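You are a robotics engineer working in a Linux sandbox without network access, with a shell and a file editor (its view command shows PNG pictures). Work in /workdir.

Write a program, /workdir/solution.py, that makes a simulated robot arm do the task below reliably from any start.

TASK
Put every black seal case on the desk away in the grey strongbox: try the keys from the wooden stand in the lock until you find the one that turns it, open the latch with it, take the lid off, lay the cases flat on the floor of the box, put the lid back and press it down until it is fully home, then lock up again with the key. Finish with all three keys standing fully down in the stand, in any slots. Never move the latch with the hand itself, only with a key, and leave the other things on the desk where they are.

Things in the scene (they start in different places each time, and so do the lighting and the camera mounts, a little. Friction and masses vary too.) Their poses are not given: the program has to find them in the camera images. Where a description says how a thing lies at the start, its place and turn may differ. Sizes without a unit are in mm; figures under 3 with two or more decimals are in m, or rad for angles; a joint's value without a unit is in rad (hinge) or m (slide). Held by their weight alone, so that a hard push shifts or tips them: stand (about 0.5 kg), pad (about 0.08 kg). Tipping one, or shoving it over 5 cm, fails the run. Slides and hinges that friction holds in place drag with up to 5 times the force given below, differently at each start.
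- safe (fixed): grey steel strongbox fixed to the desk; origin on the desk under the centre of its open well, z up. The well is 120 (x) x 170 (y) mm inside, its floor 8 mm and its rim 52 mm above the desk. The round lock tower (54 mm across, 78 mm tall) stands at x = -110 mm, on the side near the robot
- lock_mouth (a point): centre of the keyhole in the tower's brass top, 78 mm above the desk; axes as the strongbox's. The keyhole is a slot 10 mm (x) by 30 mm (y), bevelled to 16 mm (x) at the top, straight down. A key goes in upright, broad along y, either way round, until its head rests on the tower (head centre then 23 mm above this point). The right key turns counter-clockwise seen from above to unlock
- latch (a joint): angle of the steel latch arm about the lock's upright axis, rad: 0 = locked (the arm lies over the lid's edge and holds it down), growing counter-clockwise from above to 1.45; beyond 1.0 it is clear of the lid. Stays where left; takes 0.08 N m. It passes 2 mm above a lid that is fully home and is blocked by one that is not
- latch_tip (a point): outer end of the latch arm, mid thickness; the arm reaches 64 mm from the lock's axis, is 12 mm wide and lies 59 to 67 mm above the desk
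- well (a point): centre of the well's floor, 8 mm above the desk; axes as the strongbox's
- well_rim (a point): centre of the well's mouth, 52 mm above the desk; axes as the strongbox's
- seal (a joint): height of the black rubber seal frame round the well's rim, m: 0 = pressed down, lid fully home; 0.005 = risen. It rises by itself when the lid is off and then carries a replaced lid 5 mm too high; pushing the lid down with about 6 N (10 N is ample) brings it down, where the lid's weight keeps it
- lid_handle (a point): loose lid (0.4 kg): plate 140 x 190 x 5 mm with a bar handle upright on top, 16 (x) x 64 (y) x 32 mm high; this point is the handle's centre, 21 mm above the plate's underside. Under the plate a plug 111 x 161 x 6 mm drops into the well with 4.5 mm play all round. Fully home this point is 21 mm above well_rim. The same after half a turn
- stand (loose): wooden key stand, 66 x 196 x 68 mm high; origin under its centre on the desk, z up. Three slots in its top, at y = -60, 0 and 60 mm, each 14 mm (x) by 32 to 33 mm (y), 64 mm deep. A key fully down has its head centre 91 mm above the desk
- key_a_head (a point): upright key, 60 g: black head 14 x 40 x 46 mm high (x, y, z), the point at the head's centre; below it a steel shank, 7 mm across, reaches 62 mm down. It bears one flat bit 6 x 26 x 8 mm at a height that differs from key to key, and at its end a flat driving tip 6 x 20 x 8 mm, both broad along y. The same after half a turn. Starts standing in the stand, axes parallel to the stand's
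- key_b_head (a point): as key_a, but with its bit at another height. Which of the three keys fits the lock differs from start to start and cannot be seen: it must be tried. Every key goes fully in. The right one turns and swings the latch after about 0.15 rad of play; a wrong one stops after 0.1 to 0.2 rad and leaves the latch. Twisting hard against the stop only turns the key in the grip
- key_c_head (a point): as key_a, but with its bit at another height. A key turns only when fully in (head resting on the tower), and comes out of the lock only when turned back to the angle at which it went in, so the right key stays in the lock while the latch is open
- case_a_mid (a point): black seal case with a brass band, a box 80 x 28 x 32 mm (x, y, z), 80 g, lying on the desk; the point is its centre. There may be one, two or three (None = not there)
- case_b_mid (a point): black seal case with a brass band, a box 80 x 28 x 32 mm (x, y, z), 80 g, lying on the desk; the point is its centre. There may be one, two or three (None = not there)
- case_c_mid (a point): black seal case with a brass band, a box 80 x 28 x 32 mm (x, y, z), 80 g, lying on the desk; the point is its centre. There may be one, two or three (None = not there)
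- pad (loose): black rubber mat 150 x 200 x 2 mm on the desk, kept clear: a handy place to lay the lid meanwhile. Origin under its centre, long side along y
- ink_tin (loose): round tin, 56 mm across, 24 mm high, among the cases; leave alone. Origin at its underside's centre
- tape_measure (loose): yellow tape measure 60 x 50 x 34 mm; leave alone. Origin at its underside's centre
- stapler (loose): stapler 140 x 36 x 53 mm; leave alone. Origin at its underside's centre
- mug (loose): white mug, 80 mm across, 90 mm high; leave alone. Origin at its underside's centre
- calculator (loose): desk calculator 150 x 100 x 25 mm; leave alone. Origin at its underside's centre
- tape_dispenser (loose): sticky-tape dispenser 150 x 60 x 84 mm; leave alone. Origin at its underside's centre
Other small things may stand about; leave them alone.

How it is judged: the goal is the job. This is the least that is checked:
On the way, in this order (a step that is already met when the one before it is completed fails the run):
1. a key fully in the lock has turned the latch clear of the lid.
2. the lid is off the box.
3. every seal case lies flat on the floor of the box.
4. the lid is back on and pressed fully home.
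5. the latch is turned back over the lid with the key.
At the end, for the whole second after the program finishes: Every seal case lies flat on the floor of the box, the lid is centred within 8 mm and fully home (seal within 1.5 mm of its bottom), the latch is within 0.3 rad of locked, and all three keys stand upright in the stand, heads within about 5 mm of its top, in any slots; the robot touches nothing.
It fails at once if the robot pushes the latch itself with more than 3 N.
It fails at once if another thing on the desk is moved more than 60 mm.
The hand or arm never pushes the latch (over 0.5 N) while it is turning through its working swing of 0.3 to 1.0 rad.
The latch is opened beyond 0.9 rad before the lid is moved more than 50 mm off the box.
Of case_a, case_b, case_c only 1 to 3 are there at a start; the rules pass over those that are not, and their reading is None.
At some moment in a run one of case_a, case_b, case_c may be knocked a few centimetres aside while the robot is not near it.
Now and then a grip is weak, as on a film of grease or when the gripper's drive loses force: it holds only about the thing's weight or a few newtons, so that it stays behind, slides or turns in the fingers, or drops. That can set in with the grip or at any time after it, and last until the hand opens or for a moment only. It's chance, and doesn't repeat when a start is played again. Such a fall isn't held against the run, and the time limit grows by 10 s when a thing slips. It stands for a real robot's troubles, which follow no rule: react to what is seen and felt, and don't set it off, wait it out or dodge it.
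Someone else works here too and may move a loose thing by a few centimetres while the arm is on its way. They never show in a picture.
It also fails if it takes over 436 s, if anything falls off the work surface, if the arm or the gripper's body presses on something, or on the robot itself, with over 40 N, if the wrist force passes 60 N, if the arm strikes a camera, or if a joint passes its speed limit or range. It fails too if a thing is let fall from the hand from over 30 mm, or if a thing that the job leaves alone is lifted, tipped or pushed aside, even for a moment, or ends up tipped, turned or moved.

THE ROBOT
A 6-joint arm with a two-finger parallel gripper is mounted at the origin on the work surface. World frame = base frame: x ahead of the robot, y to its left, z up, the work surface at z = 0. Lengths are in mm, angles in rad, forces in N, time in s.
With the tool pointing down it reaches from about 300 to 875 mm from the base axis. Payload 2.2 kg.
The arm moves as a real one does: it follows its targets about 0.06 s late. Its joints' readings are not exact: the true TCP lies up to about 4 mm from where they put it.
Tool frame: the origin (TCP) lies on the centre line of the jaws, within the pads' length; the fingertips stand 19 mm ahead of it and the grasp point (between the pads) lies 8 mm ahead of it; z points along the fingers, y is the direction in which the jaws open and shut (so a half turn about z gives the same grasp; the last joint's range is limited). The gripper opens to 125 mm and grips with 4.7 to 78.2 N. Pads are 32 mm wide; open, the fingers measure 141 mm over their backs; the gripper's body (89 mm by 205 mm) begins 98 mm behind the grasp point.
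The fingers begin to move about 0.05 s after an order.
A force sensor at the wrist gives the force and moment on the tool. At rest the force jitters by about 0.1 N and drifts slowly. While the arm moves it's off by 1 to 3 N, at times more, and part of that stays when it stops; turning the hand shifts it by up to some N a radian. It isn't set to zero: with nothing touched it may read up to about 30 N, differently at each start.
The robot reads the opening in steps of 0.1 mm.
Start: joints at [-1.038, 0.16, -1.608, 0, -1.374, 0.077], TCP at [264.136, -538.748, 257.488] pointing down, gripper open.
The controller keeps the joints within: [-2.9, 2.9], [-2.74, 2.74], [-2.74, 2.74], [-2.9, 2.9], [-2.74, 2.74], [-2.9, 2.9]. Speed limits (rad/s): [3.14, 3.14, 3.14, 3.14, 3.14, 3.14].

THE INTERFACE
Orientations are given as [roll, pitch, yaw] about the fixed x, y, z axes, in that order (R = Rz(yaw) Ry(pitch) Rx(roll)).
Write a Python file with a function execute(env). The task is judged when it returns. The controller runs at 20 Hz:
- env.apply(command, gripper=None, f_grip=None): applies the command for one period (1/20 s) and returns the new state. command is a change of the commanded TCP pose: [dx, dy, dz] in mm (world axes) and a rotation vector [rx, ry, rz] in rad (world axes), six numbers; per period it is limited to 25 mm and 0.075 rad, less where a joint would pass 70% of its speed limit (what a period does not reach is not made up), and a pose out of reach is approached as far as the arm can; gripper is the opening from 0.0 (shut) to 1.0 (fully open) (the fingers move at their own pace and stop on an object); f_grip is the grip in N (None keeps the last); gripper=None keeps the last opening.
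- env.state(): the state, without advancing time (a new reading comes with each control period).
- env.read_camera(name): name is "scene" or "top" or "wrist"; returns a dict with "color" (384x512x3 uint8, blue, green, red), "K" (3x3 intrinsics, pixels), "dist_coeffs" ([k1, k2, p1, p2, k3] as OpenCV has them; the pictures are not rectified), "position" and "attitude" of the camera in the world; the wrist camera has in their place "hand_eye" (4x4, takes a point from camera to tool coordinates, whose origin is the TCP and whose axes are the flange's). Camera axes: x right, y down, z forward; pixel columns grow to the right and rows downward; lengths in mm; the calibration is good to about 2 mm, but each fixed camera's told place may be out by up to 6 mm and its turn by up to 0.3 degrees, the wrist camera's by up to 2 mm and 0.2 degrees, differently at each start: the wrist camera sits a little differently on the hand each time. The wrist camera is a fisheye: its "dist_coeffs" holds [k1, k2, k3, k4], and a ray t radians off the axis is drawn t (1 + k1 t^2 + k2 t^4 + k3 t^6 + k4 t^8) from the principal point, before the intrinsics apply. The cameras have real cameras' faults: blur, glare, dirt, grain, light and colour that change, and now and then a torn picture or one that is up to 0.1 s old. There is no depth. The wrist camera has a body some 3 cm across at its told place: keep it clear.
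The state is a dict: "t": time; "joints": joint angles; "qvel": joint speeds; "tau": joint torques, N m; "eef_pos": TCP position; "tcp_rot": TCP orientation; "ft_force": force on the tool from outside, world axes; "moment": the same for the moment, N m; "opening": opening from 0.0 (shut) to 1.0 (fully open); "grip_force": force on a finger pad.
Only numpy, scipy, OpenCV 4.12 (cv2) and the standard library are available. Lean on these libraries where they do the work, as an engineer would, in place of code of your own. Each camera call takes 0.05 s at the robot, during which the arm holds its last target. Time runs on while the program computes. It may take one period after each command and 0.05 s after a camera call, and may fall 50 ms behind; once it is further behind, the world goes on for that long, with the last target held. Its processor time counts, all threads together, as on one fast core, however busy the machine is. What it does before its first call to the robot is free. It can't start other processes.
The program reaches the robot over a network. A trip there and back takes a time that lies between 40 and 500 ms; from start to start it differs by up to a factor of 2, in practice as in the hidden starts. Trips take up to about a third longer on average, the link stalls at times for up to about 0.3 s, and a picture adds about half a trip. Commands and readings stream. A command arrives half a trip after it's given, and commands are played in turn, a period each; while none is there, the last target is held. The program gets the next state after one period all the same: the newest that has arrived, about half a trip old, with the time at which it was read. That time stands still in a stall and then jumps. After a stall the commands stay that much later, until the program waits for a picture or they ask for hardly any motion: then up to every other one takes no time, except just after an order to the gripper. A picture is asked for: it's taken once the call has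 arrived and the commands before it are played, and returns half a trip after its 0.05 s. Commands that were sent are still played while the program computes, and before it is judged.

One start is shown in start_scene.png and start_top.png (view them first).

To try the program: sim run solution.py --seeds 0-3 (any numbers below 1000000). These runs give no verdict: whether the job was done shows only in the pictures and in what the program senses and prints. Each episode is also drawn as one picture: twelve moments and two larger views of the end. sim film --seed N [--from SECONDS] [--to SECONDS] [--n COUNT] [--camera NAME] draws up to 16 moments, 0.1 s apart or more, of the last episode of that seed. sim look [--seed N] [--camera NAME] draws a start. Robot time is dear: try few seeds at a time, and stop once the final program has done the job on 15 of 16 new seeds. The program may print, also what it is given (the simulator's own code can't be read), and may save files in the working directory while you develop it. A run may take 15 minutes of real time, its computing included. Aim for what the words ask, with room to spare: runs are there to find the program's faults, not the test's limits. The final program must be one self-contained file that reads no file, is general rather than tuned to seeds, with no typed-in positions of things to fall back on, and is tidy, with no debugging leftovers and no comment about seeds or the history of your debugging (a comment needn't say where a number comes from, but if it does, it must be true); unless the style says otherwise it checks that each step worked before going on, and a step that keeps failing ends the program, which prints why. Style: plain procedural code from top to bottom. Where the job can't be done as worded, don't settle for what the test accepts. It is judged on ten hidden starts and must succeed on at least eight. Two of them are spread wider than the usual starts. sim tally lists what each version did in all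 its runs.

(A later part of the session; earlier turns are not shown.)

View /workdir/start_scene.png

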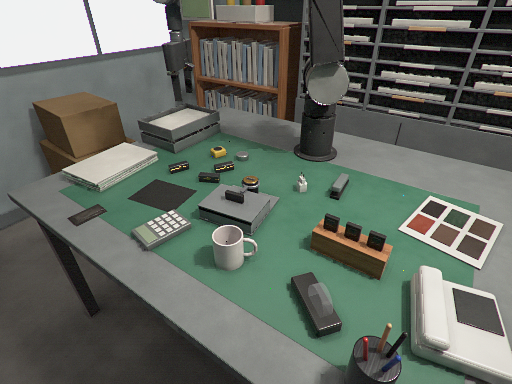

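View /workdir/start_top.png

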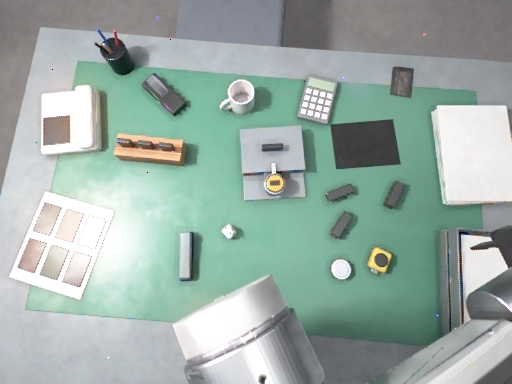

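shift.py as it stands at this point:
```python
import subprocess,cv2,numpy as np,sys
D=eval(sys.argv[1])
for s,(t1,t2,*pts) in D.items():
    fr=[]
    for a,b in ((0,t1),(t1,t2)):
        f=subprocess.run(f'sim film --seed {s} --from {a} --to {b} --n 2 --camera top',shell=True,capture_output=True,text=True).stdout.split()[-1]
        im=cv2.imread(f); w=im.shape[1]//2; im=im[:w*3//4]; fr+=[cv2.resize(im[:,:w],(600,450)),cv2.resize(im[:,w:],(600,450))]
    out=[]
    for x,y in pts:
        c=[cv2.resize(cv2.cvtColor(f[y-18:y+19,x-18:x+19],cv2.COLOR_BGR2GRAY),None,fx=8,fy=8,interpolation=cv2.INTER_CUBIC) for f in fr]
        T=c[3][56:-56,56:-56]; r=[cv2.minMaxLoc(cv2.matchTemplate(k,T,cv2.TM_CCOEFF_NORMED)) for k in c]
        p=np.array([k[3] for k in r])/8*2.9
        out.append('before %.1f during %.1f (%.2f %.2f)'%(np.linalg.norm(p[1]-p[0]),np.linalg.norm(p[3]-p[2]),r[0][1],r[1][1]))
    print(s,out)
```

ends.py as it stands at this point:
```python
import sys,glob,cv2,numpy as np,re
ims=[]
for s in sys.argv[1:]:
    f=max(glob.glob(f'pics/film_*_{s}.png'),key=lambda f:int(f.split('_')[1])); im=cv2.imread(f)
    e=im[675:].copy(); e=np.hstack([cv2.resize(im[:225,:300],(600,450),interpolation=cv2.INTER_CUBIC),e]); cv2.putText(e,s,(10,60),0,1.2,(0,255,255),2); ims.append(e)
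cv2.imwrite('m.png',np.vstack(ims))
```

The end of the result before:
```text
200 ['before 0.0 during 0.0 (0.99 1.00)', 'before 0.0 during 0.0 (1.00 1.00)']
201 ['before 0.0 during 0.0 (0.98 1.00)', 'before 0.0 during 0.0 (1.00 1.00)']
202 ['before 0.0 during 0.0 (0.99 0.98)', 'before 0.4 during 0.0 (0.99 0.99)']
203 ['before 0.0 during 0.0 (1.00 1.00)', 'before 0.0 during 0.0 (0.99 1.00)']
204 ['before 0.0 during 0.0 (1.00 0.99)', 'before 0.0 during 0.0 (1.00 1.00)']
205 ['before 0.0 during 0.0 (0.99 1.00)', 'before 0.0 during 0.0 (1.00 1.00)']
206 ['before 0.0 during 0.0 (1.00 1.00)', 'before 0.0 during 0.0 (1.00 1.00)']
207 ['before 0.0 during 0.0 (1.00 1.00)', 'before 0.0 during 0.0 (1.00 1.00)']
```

```bash
cd /workdir && cat > diff.py <<'P'
import subprocess,cv2,numpy as np,sys
D=eval(sys.argv[1]); ims=[]
for s,t in D.items():
    f=subprocess.run(f'sim film --seed {s} --from 0 --to {t} --n 2 --camera top',shell=True,capture_output=True,text=True).stdout.split()[-1]
    im=cv2.imread(f); w=im.shape[1]//2; im=im[:w*3//4]
    a,b=[cv2.GaussianBlur(cv2.cvtColor(cv2.resize(x,(600,450)),6).astype('f4'),(0,0),.8) for x in (im[:,:w],im[:,w:])]
    a,b=[np.log(x+8)-cv2.GaussianBlur(np.log(x+8),(0,0),5) for x in (a,b)]
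    d=np.clip(128+250*(b-a),0,255).astype('u1'); cv2.putText(d,str(s),(10,60),0,1,255,2); ims.append(d)
while len(ims)%3: ims.append(ims[0]*0)
cv2.imwrite('m.png',np.vstack([np.hstack(ims[i:i+3]) for i in range(0,len(ims),3)]))
P
python3 diff.py "{200:158,201:175,202:164,203:164,204:127,205:146,206:162,207:231}"
```

View /workdir/m.png

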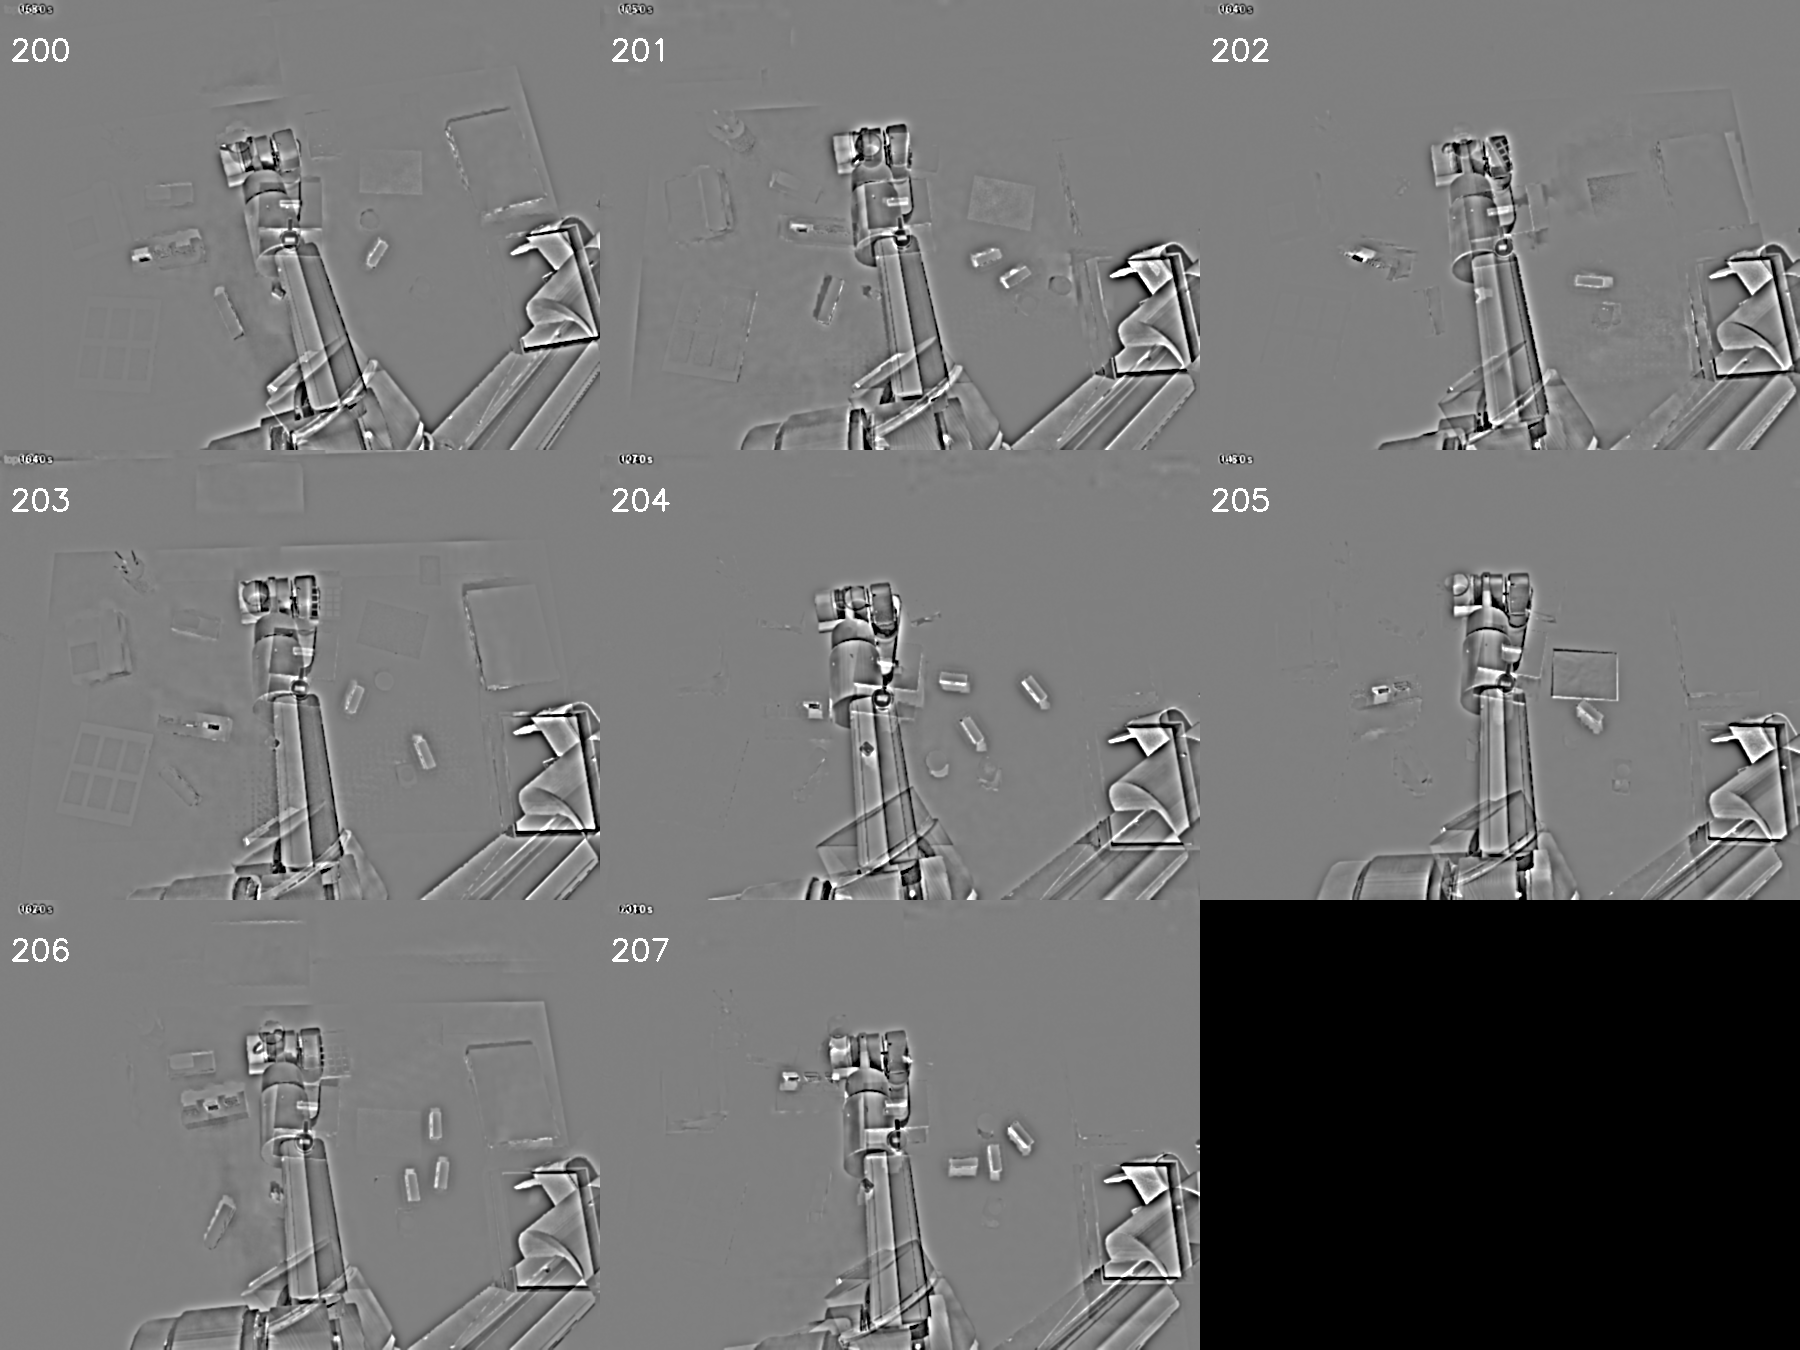

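```bash
cd /workdir && python3 shift.py "{205:(61,169,(416,246),(353,246))}"; sim film --seed 205 --from 50 --to 53 --n 4 --camera top
```

```text
205 ['before 3.9 during 0.0 (0.99 1.00)', 'before 6.8 during 0.0 (0.99 1.00)']
picture: /workdir/pics/part_30_205.png
```

```bash
cd /workdir && sim run solution.py --seeds 208-211 | tee -a final_runs.txt; sim tally | tail -1
```

```bash
cd /workdir && sim run solution.py --seeds 212-215 | tee -a final_runs.txt; sim tally | tail -1; python3 ends.py 208 209 210 211; cp m.png m1.png; python3 ends.py 212 213 214 215
```

```text
seed 208: ran (169.79 s, 0.7 s of it while the program computed)
  peaks (forces smoothed over 0.04 s; joint_speed as a share of its limit): {'wrist_N': 24.59, 'joint_speed': 0.54}; upsets: ['case_c knocked at 46.6 s']
  printed:
      33.1 s  the key from slot 1 does not fit
      64.7 s  unlocked with the key from slot 2
      83.8 s  the lid is off
     120.5 s  1 case(s) stowed
     145.1 s  the lid is home
     168.3 s  locked, and the key is back in the stand
seed 209: ran (185.17 s, 0.54 s of it while the program computed)
  peaks (forces smoothed over 0.04 s; joint_speed as a share of its limit): {'wrist_N': 24.69, 'joint_speed': 0.52}
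  printed:
      36.6 s  unlocked with the key from slot 1
      84.4 s  the lid is off
     138.1 s  3 case(s) stowed
     161.4 s  the lid is home
     183.7 s  locked, and the key is back in the stand
seed 210: ran (228.35 s, 0.62 s of it while the program computed)
  peaks (forces smoothed over 0.04 s; joint_speed as a share of its limit): {'wrist_N': 24.42, 'joint_speed': 0.53}; upsets: ['case_a was moved 23 mm at 7.1 s', 'case_a knocked at 45.2 s']
  printed:
      37.5 s  the key slipped
      51.9 s  the key from slot 1 does not fit
      89.0 s  unlocked with the key from slot 2
     112.0 s  the lid is off
     164.8 s  2 case(s) stowed
     192.4 s  the lid is home
     219.3 s  the key slipped
     226.7 s  locked, and the key is back in the stand
seed 211: ran (219.78 s, 0.49 s of it while the program computed)
  peaks (forces smoothed over 0.04 s; joint_speed as a share of its limit): {'wrist_N': 24.82, 'joint_speed': 0.54}; upsets: ['case_a was moved 22 mm at 7.1 s', 'case_c knocked at 30.0 s']
  printed:
      40.0 s  the key from slot 1 does not fit
      78.8 s  unlocked with the key from slot 2
     101.6 s  the lid is off
     162.9 s  3 case(s) stowed
     190.3 s  the lid is home
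     218.2 s  locked, and the key is back in the stand
seed 208 drawn, picture: /workdir/pics/film_83_208.png
seed 209 drawn, picture: /workdir/pics/film_83_209.png
seed 210 drawn, picture: /workdir/pics/film_83_210.png
seed 211 drawn, picture: /workdir/pics/film_83_211.png
4 run
version 14, solution.py as it stands: 12 runs, on seeds 200-211; peak wrist force 28 N, highest fall 1 mm, largest shift of a thing to be left alone 5 mm
```

```text
seed 212: ran (159.81 s, 0.78 s of it while the program computed)
  peaks (forces smoothed over 0.04 s; joint_speed as a share of its limit): {'wrist_N': 24.41, 'joint_speed': 0.53}
  printed:
      45.7 s  unlocked with the key from slot 1
      68.7 s  the lid is off
     102.1 s  1 case(s) stowed
     130.4 s  the lid is home
     158.2 s  locked, and the key is back in the stand
seed 213: ran (203.63 s, 0.57 s of it while the program computed)
  peaks (forces smoothed over 0.04 s; joint_speed as a share of its limit): {'wrist_N': 23.19, 'joint_speed': 0.53}
  printed:
      32.4 s  the key from slot 1 does not fit
      58.3 s  the key from slot 2 does not fit
      85.0 s  the key slipped
     100.8 s  unlocked with the key from slot 3
     119.5 s  the lid is off
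     155.7 s  2 case(s) stowed
     179.5 s  the lid is home
     202.2 s  locked, and the key is back in the stand
seed 214: ran (202.08 s, 0.5 s of it while the program computed)
  peaks (forces smoothed over 0.04 s; joint_speed as a share of its limit): {'wrist_N': 33.57, 'joint_speed': 0.53}; upsets: ['case_a was moved 24 mm at 6.8 s', 'case_c knocked at 23.3 s']
  printed:
      43.7 s  unlocked with the key from slot 1
      65.2 s  the lid is off
     139.5 s  a case slipped
     157.5 s  the grip is weak; gripping again
     161.8 s  a case slipped
     178.7 s  a case slipped
     200.5 s  stopped: cannot get a grip on the case that fell
seed 215: ran (200.04 s, 0.69 s of it while the program computed)
  peaks (forces smoothed over 0.04 s; joint_speed as a share of its limit): {'wrist_N': 23.37, 'joint_speed': 0.53}; upsets: ['case_a was moved 25 mm at 6.0 s', 'case_a knocked at 59.1 s']
  printed:
      36.9 s  the key from slot 1 does not fit
      72.4 s  unlocked with the key from slot 2
      94.0 s  the lid is off
     146.8 s  2 case(s) stowed
     172.9 s  the lid is home
     198.5 s  locked, and the key is back in the stand
seed 212 drawn, picture: /workdir/pics/film_87_212.png
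seed 213 drawn, picture: /workdir/pics/film_87_213.png
seed 214 drawn, picture: /workdir/pics/film_87_214.png
seed 215 drawn, picture: /workdir/pics/film_87_215.png
4 run
version 14, solution.py as it stands: 16 runs, on seeds 200-215; peak wrist force 34 N, highest fall 5 mm, largest shift of a thing to be left alone 5 mm
```

View /workdir/m1.png

View /workdir/m.png

```bash
cd /workdir && sim film --seed 214 --from 66 --to 141 --n 16 --camera wrist;  sim film --seed 214 --from 134 --to 200 --n 16 --camera wrist; sim film --seed 209 --from 42 --to 87 --n 16 --camera wrist
```

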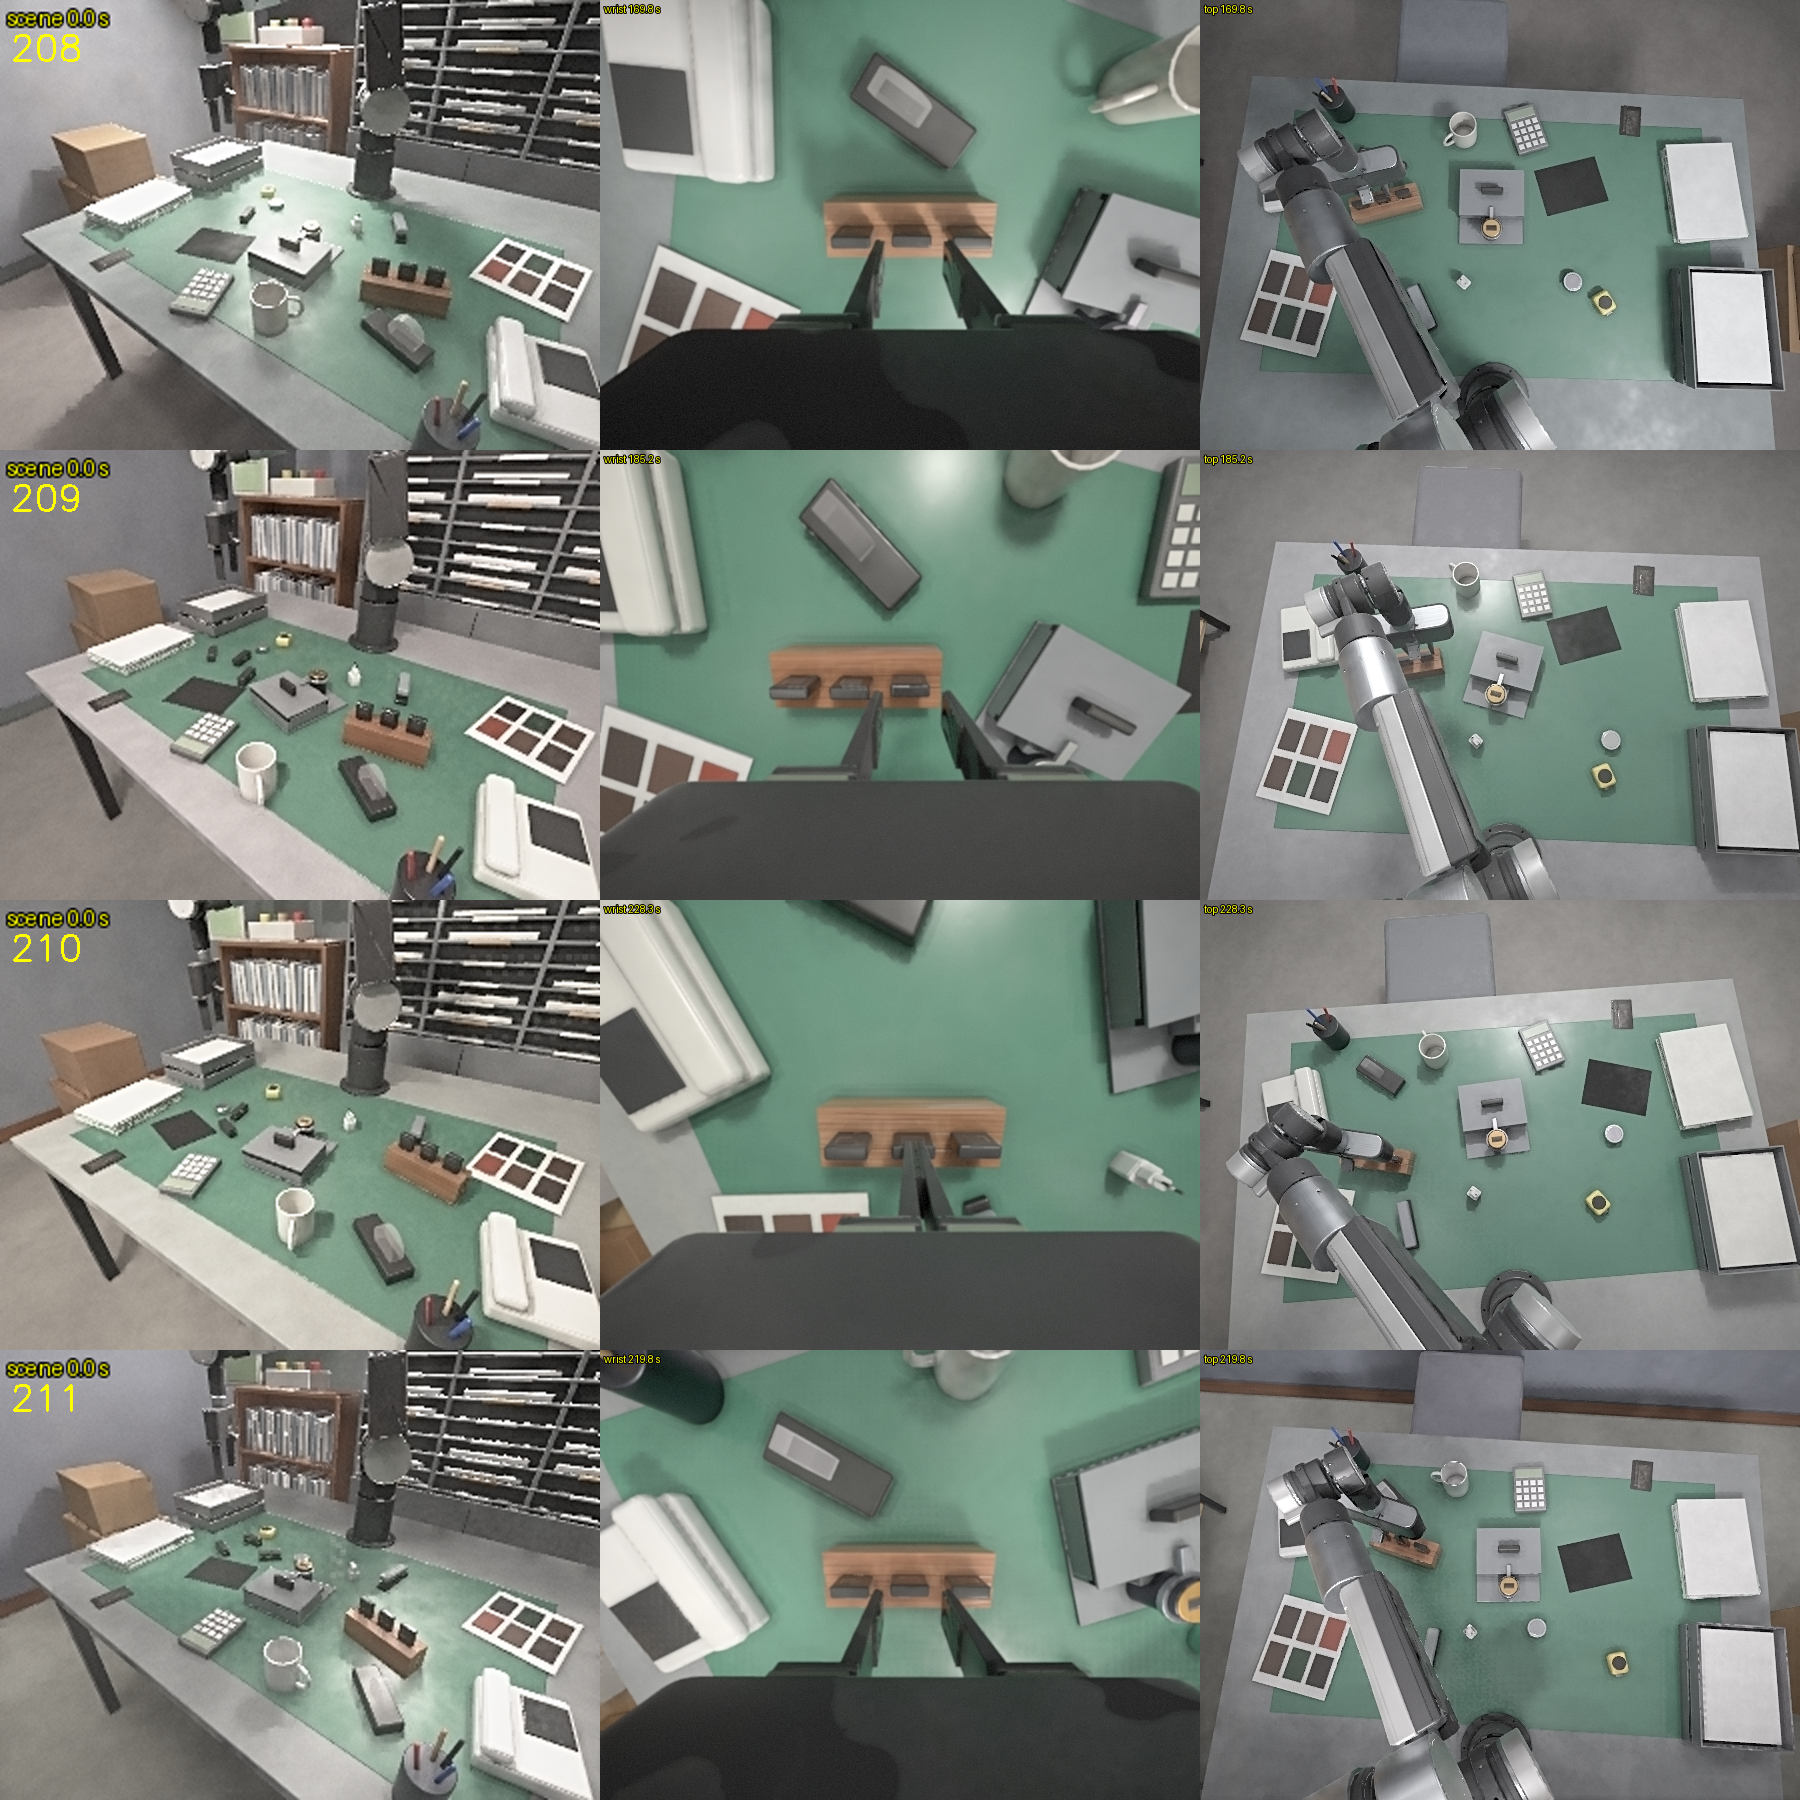

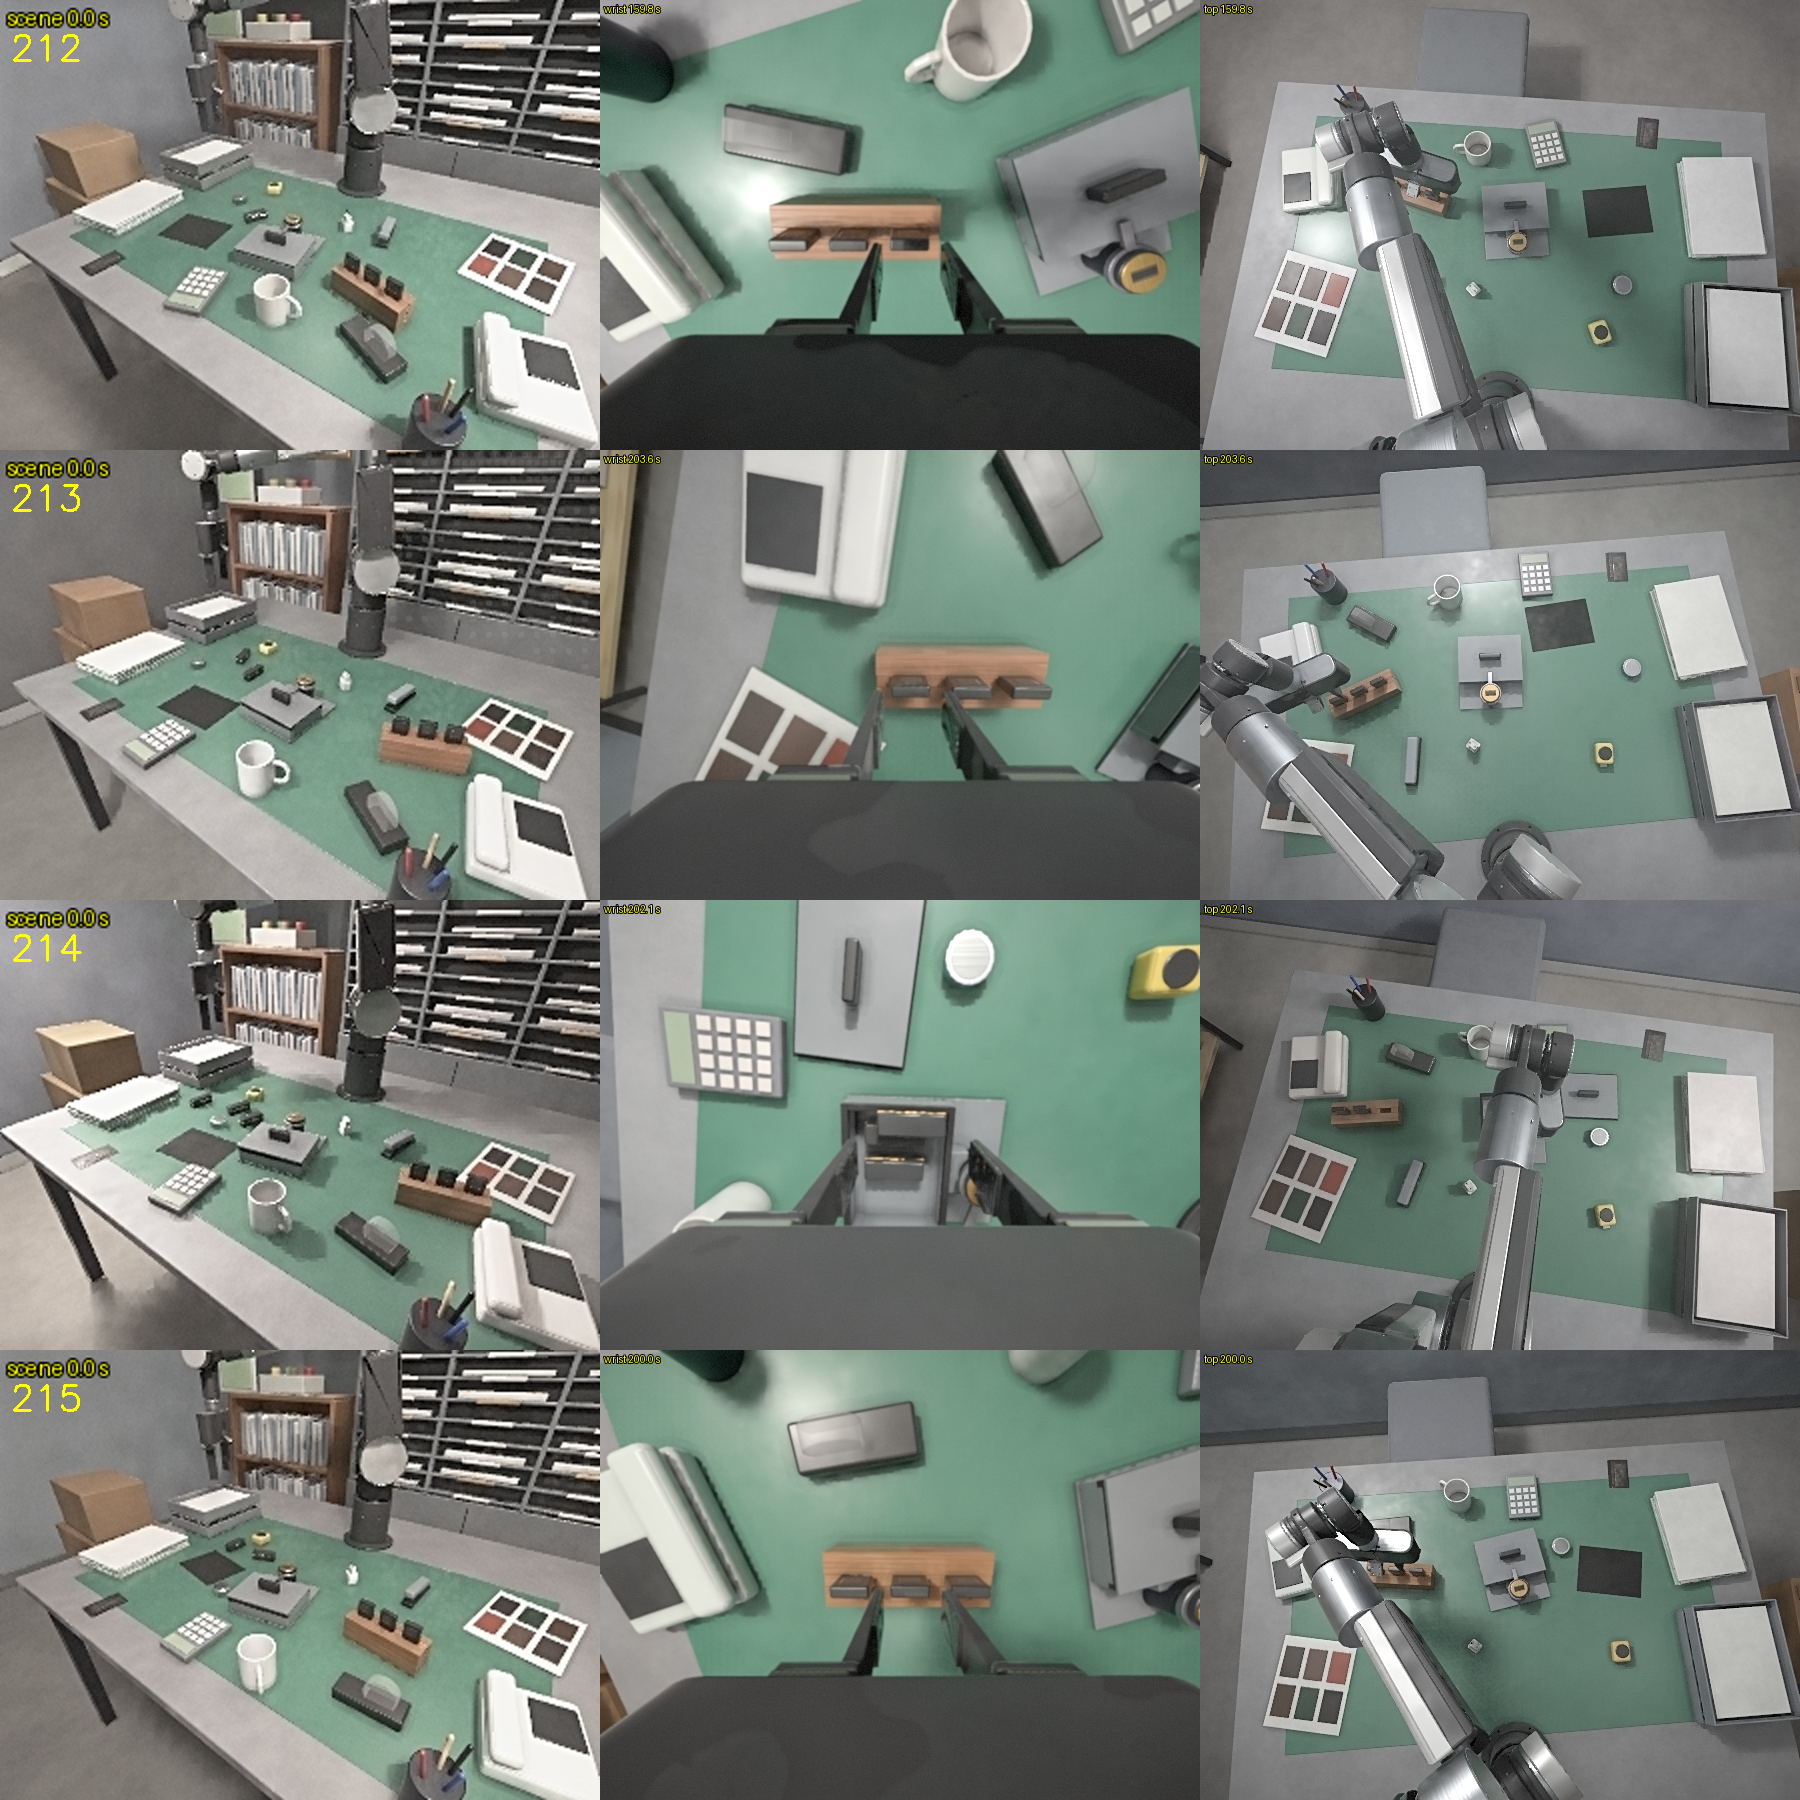

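```text
picture: /workdir/pics/part_31_214.png
picture: /workdir/pics/part_32_214.png
picture: /workdir/pics/part_33_209.png
```

View /workdir/pics/part_31_214.png

View /workdir/pics/part_32_214.png

View /workdir/pics/part_33_209.png

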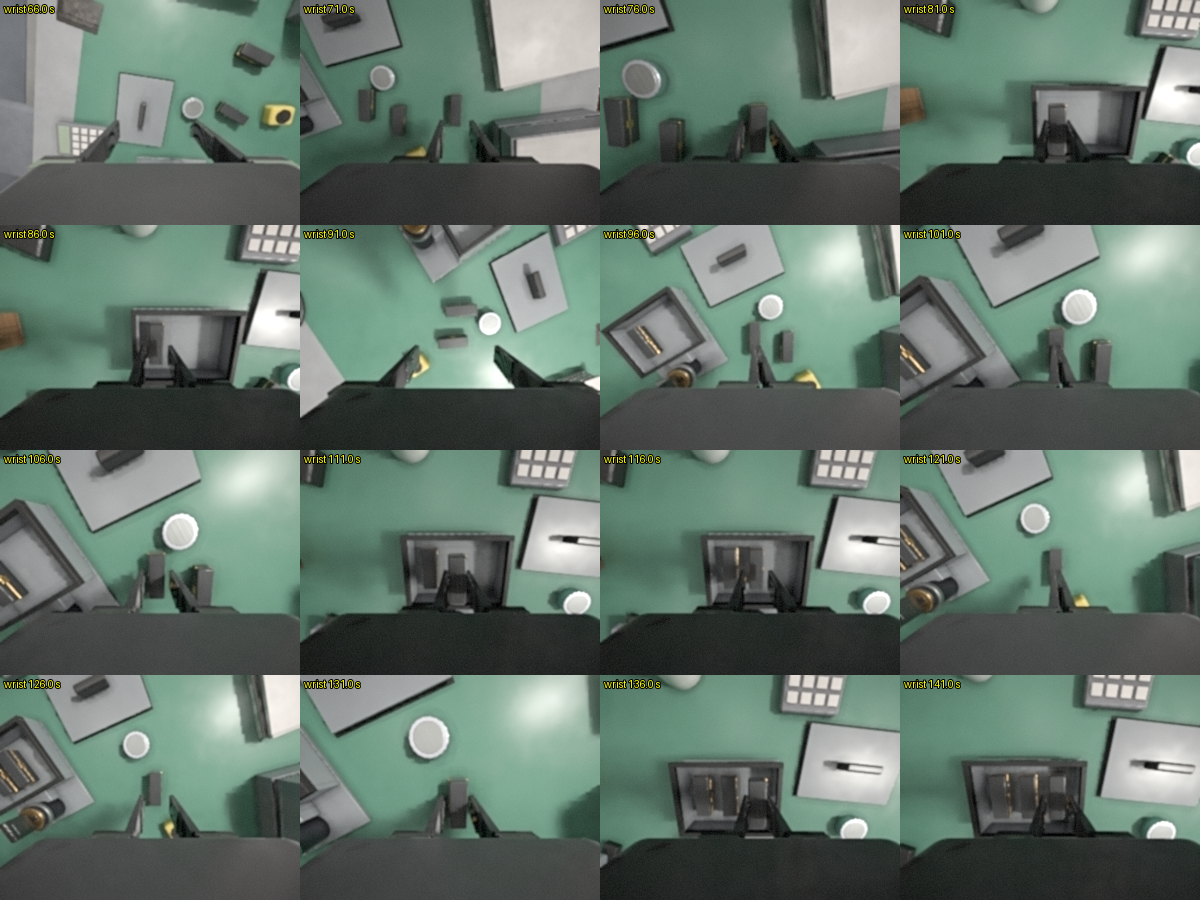

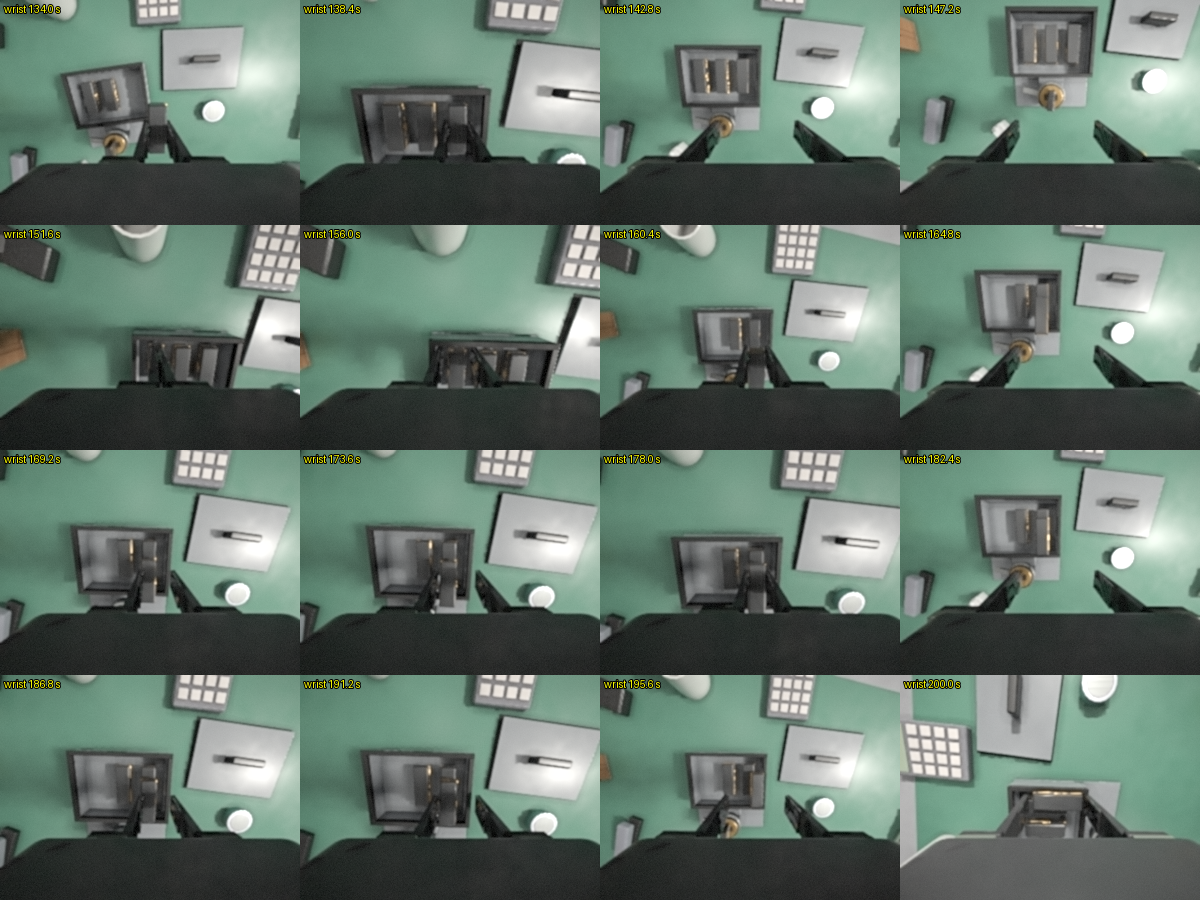

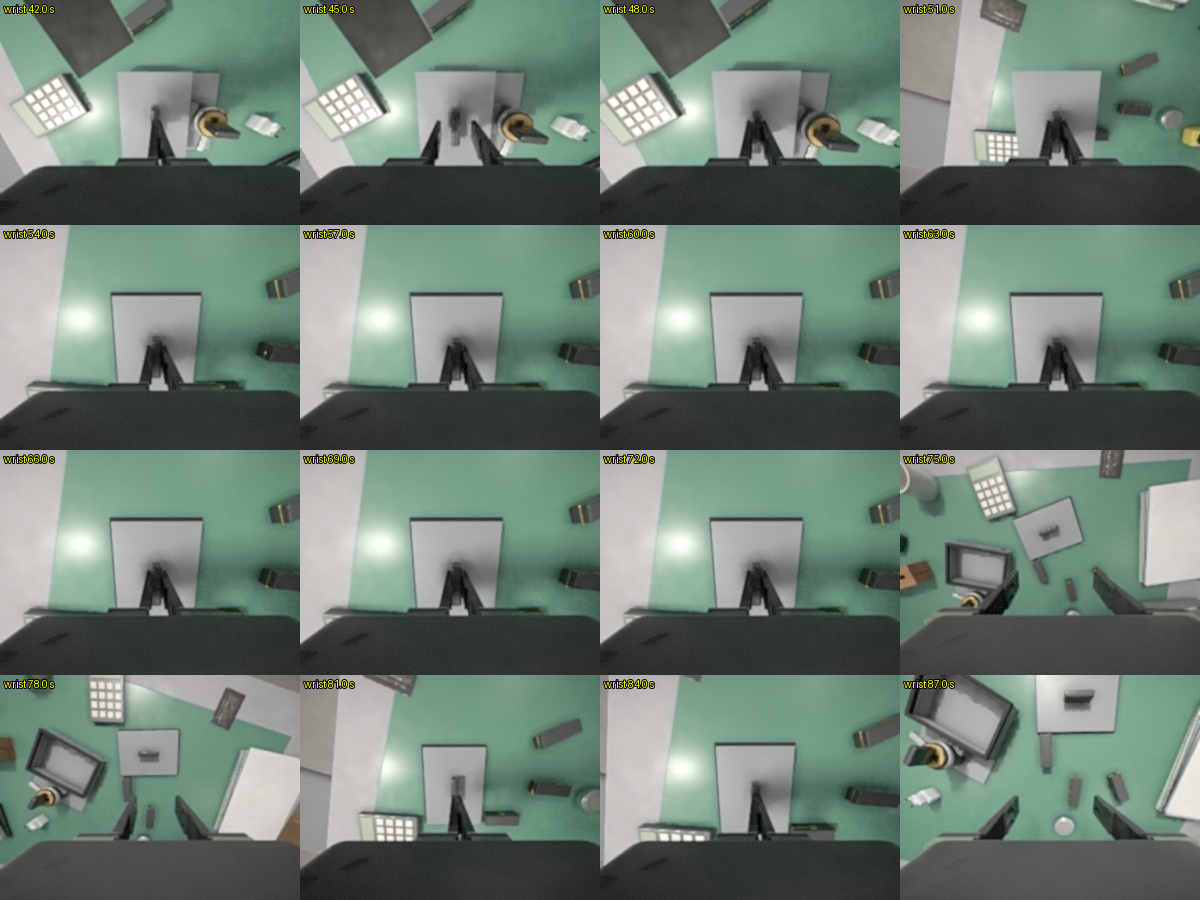

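```bash
cd /workdir && python3 - <<'P'
import re,subprocess,cv2,numpy as np
t=open('final_runs.txt').read(); ims=[]
for b in re.split(r'(?m)^(?=seed \d+: )',t):
    m=re.match(r'seed (2\d\d):.*?([\d.]+) s  (\d) case\(s\) stowed',b,re.S)
    if not m: continue
    T=float(m[2])+6
    f=subprocess.run(f'sim film --seed {m[1]} --from {T} --to {T+1} --n 2 --camera top',shell=True,capture_output=True,text=True).stdout.split()[-1]
    im=cv2.imread(f); w=im.shape[1]//2; im=cv2.resize(im[:w*3//4,:w],(600,450))[155:285,240:370]
    im=cv2.resize(cv2.convertScaleAbs(im,alpha=1.4),(360,360),interpolation=cv2.INTER_CUBIC); cv2.putText(im,f'{m[1]}: {m[3]}',(5,25),0,.8,(0,255,255),2); ims.append(im)
cv2.imwrite('m.png',np.vstack([np.hstack(ims[i:i+5]) for i in range(0,15,5)]))
P
sim tally | tail -1; grep -n -i "debug\|seed\|open(\|pickle" solution.py; awk '/^seed 2[0-9][0-9]: ran/{f=1} f' final_runs.txt > f16.txt; for k in "knocked" "was moved" "key slipped" "case slipped" "lid slipped" "grip is weak"; do echo "$k $(grep -c "$k" f16.txt)"; done; grep -o "ran ([0-9.]*" f16.txt | sort -t'(' -k2 -n | sed -n '1p;$p'
```

View /workdir/m.png

```text
version 14, solution.py as it stands: 16 runs, on seeds 200-215; peak wrist force 34 N, highest fall 5 mm, largest shift of a thing to be left alone 5 mm
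knocked 12
was moved 8
key slipped 3
case slipped 5
lid slipped 0
grip is weak 2
ran (150.26
ran (259.84
```

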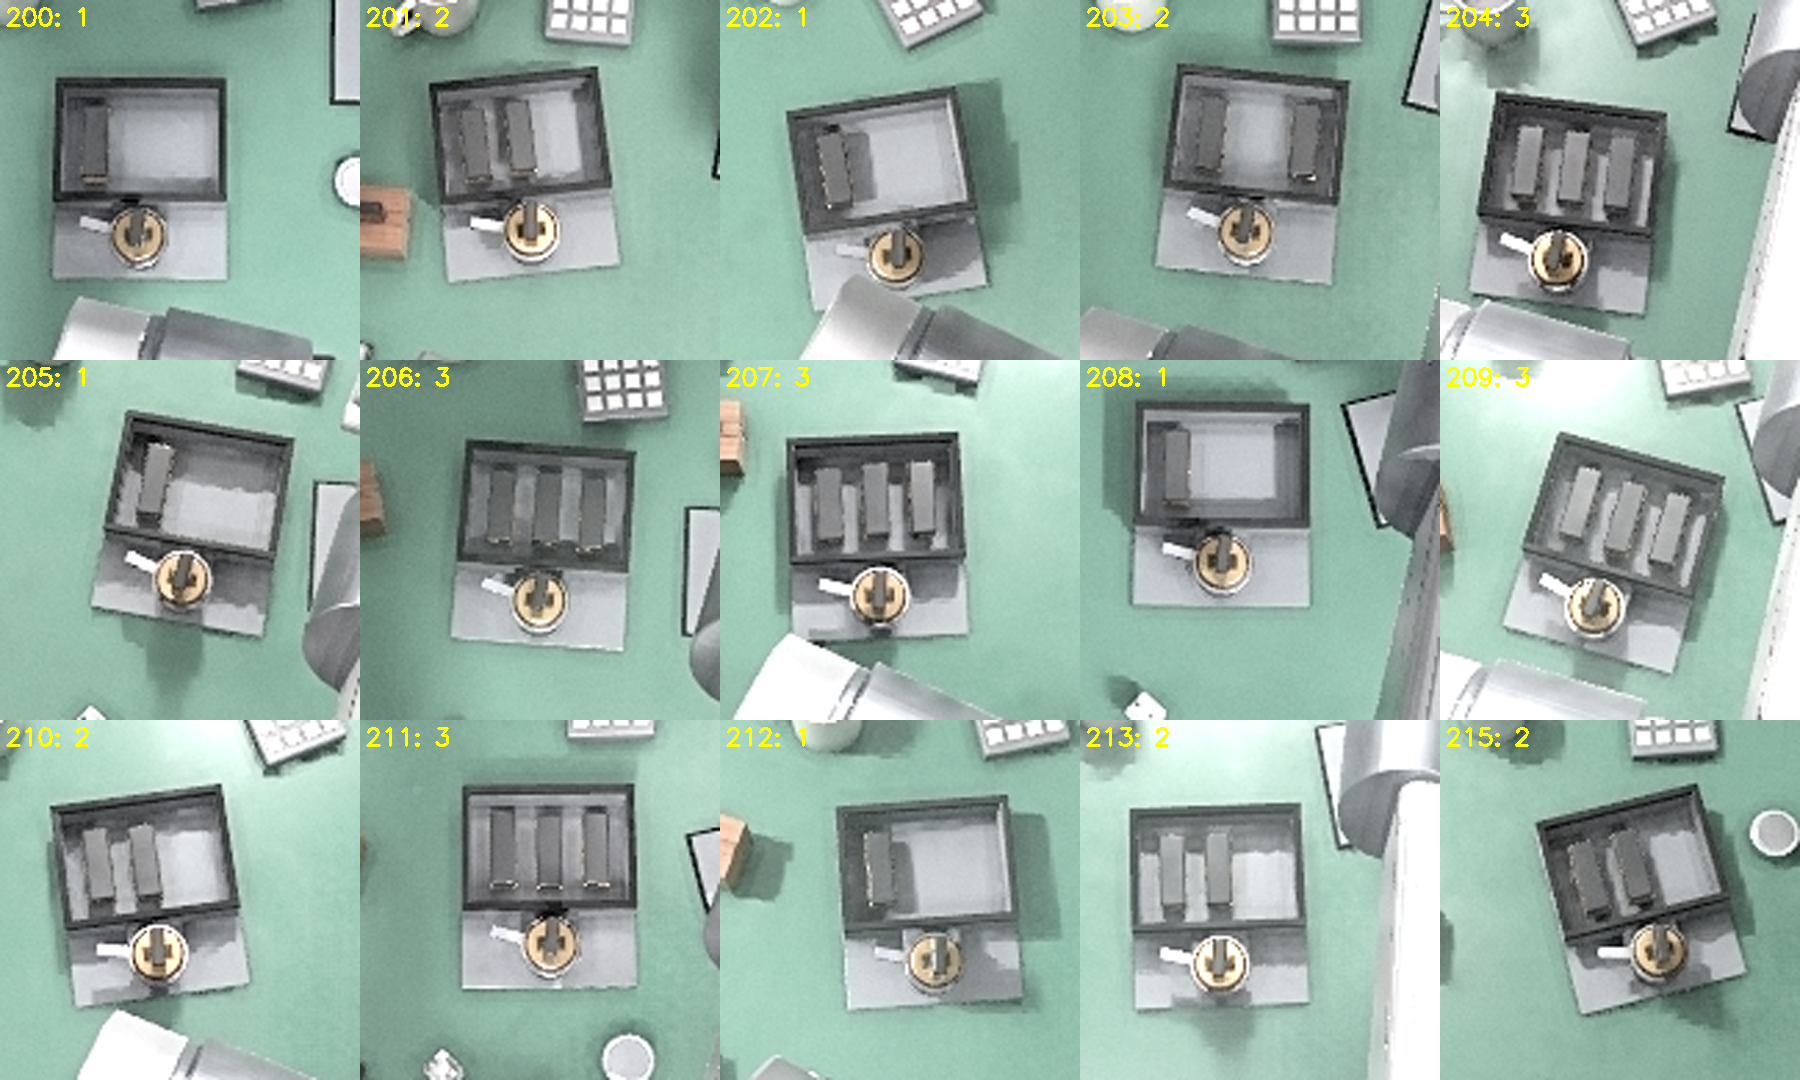

